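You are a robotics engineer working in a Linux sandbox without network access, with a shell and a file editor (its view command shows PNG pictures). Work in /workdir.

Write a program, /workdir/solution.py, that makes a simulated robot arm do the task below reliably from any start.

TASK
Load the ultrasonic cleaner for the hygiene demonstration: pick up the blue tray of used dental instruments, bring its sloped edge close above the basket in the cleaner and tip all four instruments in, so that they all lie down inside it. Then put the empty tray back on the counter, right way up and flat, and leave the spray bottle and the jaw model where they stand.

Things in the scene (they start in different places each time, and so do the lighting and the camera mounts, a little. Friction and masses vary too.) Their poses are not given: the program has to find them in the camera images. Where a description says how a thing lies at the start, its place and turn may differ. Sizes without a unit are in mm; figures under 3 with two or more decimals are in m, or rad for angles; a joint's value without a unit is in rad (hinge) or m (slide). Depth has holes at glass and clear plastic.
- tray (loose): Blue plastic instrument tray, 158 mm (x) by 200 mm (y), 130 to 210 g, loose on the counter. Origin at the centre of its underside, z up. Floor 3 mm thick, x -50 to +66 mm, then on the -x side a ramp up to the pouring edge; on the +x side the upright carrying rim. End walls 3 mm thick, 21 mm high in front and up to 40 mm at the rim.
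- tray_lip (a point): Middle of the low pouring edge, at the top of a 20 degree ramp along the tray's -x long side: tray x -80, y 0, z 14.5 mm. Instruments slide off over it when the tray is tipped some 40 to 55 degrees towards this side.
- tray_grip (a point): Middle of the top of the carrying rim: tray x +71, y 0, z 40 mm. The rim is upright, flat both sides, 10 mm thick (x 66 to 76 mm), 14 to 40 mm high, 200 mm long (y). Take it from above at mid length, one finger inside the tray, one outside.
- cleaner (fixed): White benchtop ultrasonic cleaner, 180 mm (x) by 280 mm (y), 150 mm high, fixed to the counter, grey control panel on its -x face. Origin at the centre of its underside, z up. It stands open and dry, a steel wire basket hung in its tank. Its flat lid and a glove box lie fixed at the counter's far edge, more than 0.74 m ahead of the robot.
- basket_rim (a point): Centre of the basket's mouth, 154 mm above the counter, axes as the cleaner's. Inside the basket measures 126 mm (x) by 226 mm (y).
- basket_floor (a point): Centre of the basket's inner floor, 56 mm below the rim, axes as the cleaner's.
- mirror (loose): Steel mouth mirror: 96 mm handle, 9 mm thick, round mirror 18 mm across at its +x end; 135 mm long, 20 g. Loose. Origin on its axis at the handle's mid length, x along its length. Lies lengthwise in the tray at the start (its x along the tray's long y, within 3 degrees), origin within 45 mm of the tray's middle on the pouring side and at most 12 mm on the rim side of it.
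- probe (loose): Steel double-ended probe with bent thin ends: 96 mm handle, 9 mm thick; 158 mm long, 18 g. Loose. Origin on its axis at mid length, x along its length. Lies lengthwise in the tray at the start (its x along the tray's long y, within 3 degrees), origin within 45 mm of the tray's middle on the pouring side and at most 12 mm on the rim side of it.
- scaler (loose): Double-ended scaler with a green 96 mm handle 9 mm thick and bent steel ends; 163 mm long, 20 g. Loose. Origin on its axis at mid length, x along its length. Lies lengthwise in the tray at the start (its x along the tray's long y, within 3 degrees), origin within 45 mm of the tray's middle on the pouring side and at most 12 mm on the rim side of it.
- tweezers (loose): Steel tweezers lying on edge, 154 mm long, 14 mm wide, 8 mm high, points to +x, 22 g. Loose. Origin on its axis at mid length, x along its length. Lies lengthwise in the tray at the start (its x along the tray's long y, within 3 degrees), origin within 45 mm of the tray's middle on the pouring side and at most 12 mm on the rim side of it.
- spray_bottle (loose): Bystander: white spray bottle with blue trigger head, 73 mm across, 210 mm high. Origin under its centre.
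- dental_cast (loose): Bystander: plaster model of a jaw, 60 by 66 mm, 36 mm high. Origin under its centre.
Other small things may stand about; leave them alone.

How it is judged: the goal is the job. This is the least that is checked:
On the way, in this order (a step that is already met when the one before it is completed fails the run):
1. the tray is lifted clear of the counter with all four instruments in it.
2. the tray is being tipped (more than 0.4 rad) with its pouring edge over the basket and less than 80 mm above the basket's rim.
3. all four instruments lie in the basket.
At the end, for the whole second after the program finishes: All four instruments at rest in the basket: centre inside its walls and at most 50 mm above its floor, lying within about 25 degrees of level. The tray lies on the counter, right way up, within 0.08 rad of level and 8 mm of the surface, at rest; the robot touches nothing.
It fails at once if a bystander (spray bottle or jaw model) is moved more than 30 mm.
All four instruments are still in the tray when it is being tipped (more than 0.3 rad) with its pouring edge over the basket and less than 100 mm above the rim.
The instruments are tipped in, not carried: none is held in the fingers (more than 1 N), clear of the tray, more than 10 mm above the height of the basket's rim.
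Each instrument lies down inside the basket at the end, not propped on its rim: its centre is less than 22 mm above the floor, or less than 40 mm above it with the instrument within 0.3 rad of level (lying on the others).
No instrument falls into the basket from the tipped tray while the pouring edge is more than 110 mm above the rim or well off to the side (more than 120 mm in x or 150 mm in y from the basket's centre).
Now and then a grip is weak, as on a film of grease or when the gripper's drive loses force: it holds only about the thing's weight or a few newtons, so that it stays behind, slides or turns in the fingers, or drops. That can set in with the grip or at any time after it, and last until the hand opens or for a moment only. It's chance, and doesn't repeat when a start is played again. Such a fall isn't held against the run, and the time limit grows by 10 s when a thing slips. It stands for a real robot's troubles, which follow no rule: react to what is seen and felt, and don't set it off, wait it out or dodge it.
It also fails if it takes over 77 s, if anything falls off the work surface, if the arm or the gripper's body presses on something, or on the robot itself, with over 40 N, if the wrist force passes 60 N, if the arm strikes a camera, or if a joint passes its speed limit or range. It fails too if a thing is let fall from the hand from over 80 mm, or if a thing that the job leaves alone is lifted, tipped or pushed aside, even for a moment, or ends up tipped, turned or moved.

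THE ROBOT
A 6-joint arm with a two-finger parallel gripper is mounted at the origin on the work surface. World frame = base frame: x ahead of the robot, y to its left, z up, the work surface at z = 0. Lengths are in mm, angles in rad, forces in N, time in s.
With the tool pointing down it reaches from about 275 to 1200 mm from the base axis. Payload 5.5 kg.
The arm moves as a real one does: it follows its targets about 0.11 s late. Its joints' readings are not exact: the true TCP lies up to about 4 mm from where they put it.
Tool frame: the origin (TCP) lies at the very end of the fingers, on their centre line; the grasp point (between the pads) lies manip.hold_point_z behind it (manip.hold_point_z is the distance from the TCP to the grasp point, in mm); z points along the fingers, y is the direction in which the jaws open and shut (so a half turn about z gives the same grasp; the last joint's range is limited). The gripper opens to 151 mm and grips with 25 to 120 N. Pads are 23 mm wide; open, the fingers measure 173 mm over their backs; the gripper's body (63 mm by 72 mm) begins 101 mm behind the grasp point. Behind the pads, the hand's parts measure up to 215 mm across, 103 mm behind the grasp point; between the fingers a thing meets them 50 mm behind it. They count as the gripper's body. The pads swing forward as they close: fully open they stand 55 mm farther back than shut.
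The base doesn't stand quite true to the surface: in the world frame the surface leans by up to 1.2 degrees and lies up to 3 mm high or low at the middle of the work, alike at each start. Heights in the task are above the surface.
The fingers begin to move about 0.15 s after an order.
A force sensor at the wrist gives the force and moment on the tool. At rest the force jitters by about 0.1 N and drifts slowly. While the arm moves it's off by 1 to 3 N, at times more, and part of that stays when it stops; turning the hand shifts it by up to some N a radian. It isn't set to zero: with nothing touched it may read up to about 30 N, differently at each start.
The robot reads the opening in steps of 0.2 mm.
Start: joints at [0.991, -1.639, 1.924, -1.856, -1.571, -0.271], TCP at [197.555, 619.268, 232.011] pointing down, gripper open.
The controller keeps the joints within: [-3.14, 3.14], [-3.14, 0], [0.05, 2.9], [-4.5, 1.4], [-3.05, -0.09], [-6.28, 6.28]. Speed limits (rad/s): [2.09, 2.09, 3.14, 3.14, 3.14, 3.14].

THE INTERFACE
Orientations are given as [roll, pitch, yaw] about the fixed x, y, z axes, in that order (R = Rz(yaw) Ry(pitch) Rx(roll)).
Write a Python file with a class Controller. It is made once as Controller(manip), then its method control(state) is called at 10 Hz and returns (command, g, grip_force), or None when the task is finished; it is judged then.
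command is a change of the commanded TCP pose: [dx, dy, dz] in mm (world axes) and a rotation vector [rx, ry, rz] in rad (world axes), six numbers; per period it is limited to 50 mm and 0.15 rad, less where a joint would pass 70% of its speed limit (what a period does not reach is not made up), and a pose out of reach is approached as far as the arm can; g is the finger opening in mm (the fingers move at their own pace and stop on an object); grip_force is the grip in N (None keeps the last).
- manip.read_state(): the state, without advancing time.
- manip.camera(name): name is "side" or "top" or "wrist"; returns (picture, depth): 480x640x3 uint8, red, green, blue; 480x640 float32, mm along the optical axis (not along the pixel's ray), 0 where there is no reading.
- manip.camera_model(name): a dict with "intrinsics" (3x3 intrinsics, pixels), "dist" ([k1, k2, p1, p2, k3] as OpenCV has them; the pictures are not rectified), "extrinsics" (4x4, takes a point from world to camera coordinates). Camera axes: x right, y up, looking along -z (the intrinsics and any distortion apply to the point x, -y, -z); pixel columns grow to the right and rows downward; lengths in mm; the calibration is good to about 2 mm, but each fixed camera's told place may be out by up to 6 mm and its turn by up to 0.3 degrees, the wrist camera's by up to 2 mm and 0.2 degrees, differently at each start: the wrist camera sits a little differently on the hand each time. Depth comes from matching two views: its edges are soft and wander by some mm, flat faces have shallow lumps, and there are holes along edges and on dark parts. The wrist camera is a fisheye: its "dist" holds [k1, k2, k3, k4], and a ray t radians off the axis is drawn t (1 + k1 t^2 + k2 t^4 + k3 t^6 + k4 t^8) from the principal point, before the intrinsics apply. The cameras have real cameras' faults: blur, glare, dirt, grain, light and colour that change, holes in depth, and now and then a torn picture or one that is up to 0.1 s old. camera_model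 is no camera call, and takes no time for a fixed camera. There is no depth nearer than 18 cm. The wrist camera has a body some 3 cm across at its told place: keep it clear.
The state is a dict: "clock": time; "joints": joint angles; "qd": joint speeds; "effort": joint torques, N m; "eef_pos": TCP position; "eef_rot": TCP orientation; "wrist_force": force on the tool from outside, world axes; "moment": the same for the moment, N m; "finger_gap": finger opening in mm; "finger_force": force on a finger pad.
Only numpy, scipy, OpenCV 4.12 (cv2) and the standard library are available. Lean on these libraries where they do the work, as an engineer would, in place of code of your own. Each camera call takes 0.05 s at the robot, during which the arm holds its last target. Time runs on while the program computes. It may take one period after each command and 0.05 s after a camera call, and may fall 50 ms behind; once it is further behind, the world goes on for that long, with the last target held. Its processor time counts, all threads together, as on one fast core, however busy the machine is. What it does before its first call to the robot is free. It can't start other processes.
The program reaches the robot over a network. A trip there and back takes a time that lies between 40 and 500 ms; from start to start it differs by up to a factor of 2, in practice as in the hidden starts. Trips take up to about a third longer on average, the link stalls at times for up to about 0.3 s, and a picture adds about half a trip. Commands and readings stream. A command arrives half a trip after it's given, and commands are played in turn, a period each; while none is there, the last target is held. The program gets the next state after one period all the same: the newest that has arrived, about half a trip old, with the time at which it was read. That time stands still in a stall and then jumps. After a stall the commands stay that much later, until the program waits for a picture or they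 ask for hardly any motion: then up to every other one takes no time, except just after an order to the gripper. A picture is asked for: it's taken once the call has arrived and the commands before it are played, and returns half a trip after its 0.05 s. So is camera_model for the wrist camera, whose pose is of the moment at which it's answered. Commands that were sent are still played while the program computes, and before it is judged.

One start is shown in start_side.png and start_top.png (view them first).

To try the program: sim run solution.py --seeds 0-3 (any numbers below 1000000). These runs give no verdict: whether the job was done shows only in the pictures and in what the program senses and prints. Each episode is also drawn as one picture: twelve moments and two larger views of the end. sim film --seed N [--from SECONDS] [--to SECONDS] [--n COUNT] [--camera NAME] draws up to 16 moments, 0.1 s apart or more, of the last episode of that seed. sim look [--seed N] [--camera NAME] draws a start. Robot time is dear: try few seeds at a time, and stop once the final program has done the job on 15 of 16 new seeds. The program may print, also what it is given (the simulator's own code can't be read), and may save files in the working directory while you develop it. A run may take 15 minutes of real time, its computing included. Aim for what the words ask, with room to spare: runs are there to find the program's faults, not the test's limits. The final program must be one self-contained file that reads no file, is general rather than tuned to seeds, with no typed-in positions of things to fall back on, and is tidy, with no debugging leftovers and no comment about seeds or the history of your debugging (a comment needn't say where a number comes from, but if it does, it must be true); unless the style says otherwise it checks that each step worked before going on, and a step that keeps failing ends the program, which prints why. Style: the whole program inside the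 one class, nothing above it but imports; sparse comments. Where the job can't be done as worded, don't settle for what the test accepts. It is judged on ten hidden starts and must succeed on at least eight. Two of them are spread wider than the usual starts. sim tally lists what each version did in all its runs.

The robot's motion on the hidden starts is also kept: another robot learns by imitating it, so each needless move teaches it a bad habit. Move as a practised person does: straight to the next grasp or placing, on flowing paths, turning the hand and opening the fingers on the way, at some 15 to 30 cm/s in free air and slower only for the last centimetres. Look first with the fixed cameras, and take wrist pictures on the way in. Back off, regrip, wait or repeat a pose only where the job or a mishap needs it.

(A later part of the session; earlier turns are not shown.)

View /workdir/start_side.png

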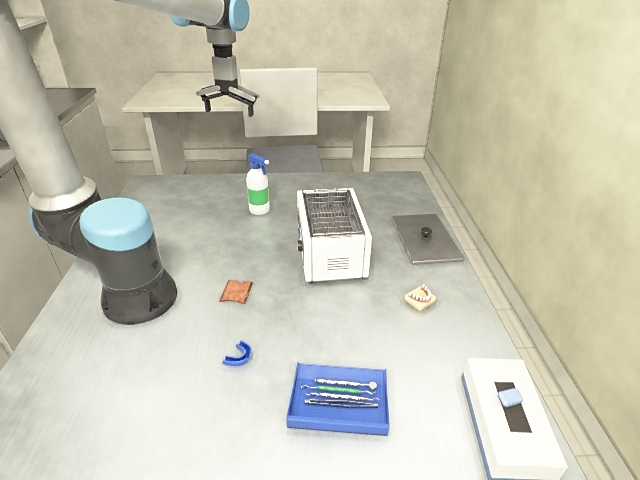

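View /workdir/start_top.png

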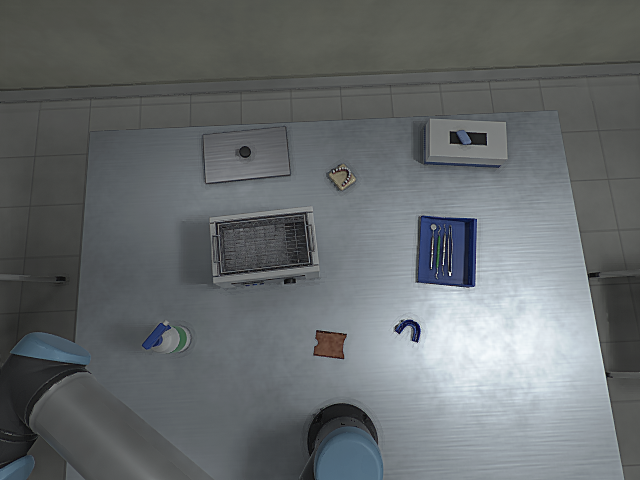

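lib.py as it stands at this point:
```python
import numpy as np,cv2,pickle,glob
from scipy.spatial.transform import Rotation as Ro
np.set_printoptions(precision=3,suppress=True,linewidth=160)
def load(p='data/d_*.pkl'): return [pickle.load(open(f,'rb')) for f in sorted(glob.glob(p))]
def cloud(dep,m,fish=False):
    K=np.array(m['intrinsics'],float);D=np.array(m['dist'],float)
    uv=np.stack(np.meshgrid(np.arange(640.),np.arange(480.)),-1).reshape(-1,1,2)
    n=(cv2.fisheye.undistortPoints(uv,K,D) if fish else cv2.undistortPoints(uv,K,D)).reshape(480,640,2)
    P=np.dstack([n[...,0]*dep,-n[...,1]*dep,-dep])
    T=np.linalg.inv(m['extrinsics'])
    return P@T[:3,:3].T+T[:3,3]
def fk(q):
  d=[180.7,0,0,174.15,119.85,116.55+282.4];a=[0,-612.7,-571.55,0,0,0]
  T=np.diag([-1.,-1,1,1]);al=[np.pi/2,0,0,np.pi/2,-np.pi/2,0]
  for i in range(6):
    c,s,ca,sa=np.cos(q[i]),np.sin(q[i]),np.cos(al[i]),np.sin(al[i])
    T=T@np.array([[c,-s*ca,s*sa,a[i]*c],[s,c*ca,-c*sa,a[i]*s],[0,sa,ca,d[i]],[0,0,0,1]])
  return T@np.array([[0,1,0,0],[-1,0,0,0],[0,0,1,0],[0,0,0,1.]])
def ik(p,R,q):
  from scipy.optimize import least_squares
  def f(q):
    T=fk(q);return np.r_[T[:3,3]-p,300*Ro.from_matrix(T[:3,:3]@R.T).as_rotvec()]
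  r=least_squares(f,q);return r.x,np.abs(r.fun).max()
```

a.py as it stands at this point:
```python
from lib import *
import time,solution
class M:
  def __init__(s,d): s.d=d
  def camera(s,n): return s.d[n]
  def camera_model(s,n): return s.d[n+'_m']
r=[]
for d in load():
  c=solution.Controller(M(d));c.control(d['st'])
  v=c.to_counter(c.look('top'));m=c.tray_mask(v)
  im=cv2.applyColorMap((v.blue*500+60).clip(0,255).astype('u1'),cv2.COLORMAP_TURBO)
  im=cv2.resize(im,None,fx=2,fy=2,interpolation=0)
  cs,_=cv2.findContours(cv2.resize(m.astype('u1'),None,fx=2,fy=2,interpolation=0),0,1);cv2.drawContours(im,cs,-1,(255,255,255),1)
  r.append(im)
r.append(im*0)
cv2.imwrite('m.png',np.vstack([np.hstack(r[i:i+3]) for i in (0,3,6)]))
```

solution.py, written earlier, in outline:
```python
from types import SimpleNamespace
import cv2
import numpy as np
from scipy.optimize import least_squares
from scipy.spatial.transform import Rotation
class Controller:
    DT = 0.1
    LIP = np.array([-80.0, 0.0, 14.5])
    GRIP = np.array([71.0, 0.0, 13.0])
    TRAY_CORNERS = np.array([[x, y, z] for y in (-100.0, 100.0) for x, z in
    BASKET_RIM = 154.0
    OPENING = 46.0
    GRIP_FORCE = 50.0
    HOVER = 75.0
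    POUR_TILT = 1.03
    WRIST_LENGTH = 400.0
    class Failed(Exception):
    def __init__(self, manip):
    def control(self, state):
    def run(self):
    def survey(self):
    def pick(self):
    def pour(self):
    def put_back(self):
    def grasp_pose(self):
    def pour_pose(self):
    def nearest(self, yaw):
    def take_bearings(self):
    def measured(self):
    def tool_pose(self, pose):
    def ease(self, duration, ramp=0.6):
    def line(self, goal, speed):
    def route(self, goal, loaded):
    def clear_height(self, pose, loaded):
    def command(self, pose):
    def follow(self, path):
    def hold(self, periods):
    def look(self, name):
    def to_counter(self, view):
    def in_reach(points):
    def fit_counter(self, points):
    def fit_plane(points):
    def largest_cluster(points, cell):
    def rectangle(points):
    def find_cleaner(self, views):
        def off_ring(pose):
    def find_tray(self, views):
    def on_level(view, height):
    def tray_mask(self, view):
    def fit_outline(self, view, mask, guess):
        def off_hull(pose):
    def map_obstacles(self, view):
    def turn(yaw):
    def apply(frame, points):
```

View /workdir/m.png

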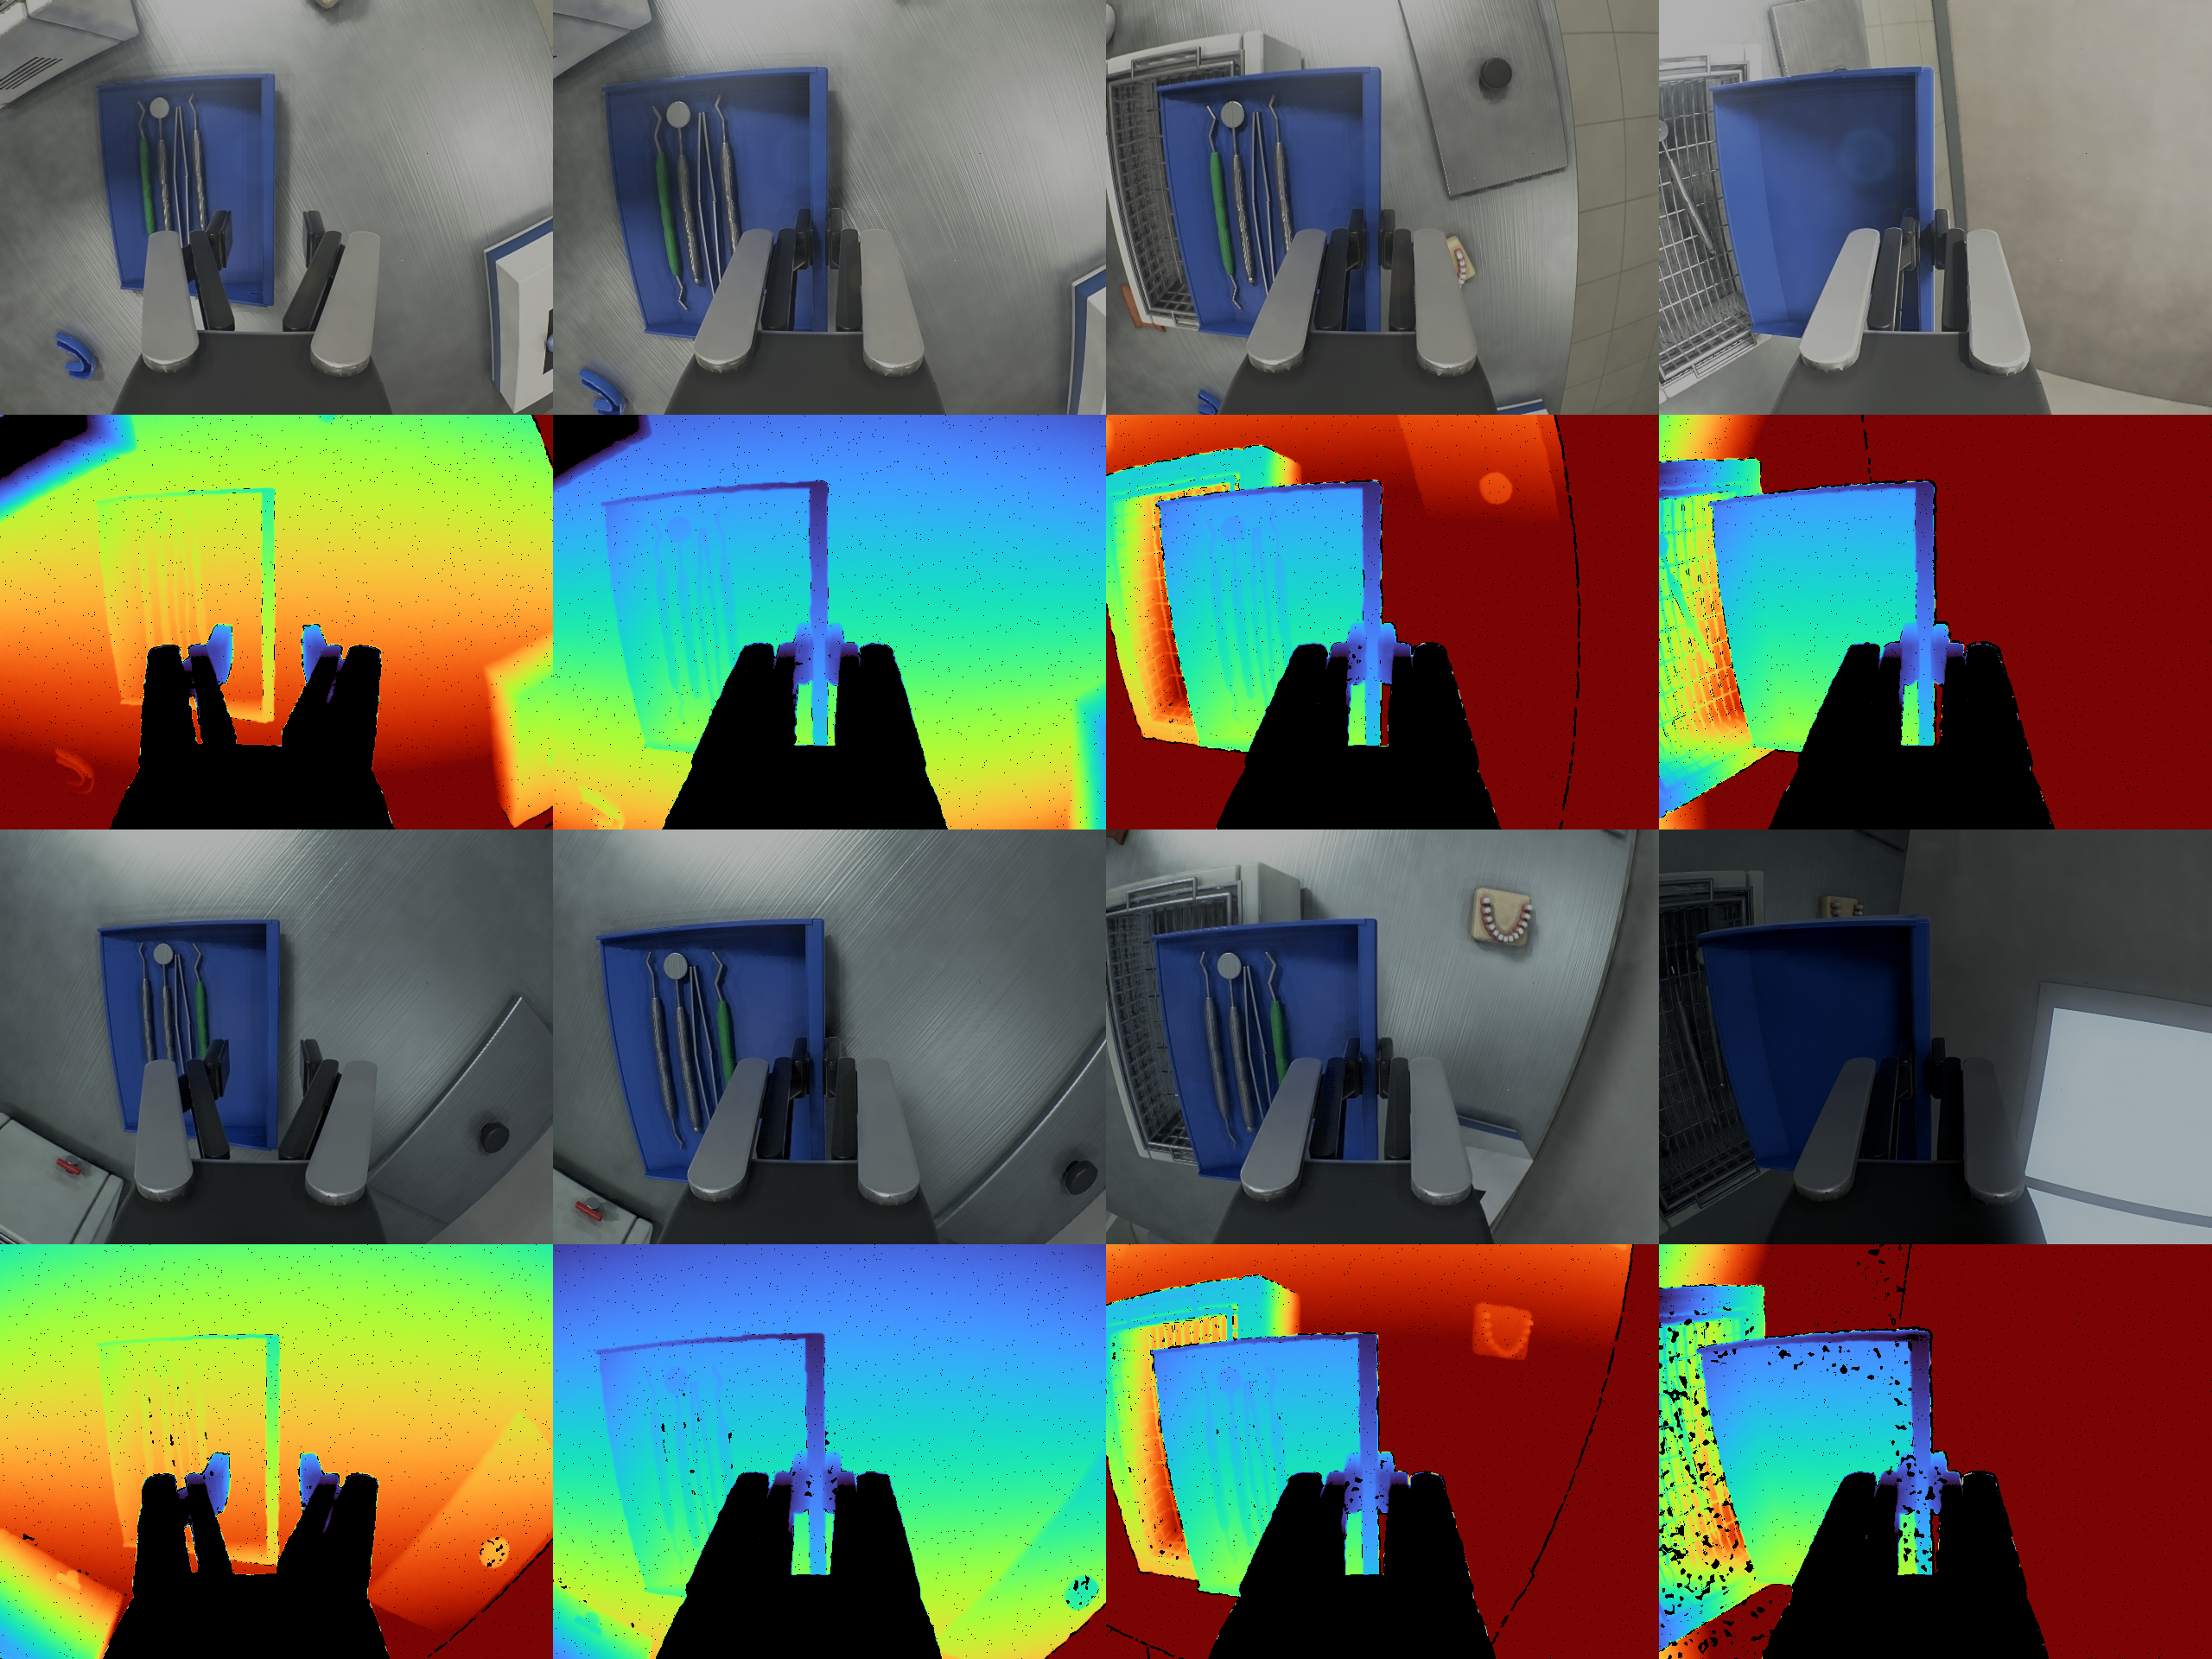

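```bash
cd /workdir; cat > a.py <<'E'
from lib import *
import solution
for f in sorted(glob.glob('data/r_*'))[1:]:
  r=pickle.load(open(f,'rb'))
  W=[p for p in r['pics'] if p['name']=='wrist']
  im=np.zeros((1000,1600,3),'u1')
  for j,p in enumerate([W[1],W[4]]):
    P=cloud(p['dep'],p['model'],True)[p['dep']>0];C=np.linalg.inv(r['counter']);P=P@C[:3,:3].T+C[:3,3]
    L=(P-r['tray'][:3])@Ro.from_euler('z',r['tray'][3]).as_matrix()
    L=L[(abs(L[:,0])<100)&(abs(L[:,1])<120)&(L[:,2]<50)]
    for k,(a,b) in enumerate([(0,2),(1,2)]):
      Q=L if k==0 else L[abs(L[:,0]-55)<8]
      im[(200+j*250-Q[:,b]*3.3).astype(int),(400+800*k+Q[:,a]*3.3).astype(int)]=255
    Q=L[L[:,2]>13]
    im[(750-Q[:,1]*2).astype(int),(400+800*j+Q[:,0]*2).astype(int)]=255
    for x in range(-85,85,10):
      s=L[(abs(L[:,0]-x)<2)];print(x,np.percentile(s[:,2],99).round(1) if len(s) else 0,np.median(s[abs(s[:,1])<80,2]).round(1),end=' | ')
    print()
  cv2.imwrite('m.png',im)
E
python3 a.py
```

View /workdir/m.png

```text
-85 16.7 13.6 | -75 22.7 14.7 | -65 22.5 10.9 | -55 22.8 7.3 | -45 23.0 11.3 | -35 22.5 5.5 | -25 22.1 12.3 | -15 23.4 8.8 | -5 26.0 6.1 | 5 29.0 10.1 | 15 31.1 5.0 | 25 33.1 4.9 | 35 35.1 4.9 | 45 38.2 4.9 | 55 40.6 5.0 | 65 49.7 40.8 | 75 48.9 40.0 | 
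-85 17.9 15.2 | -75 25.0 16.7 | -65 24.7 12.9 | -55 24.4 9.2 | -45 23.9 7.3 | -35 23.7 7.3 | -25 24.4 7.3 | -15 24.3 7.3 | -5 34.6 7.2 | 5 29.4 7.1 | 15 30.7 7.1 | 25 34.4 7.0 | 35 38.3 7.1 | 45 39.7 7.0 | 55 41.1 7.0 | 65 44.8 37.2 | 75 45.0 36.4 |
```

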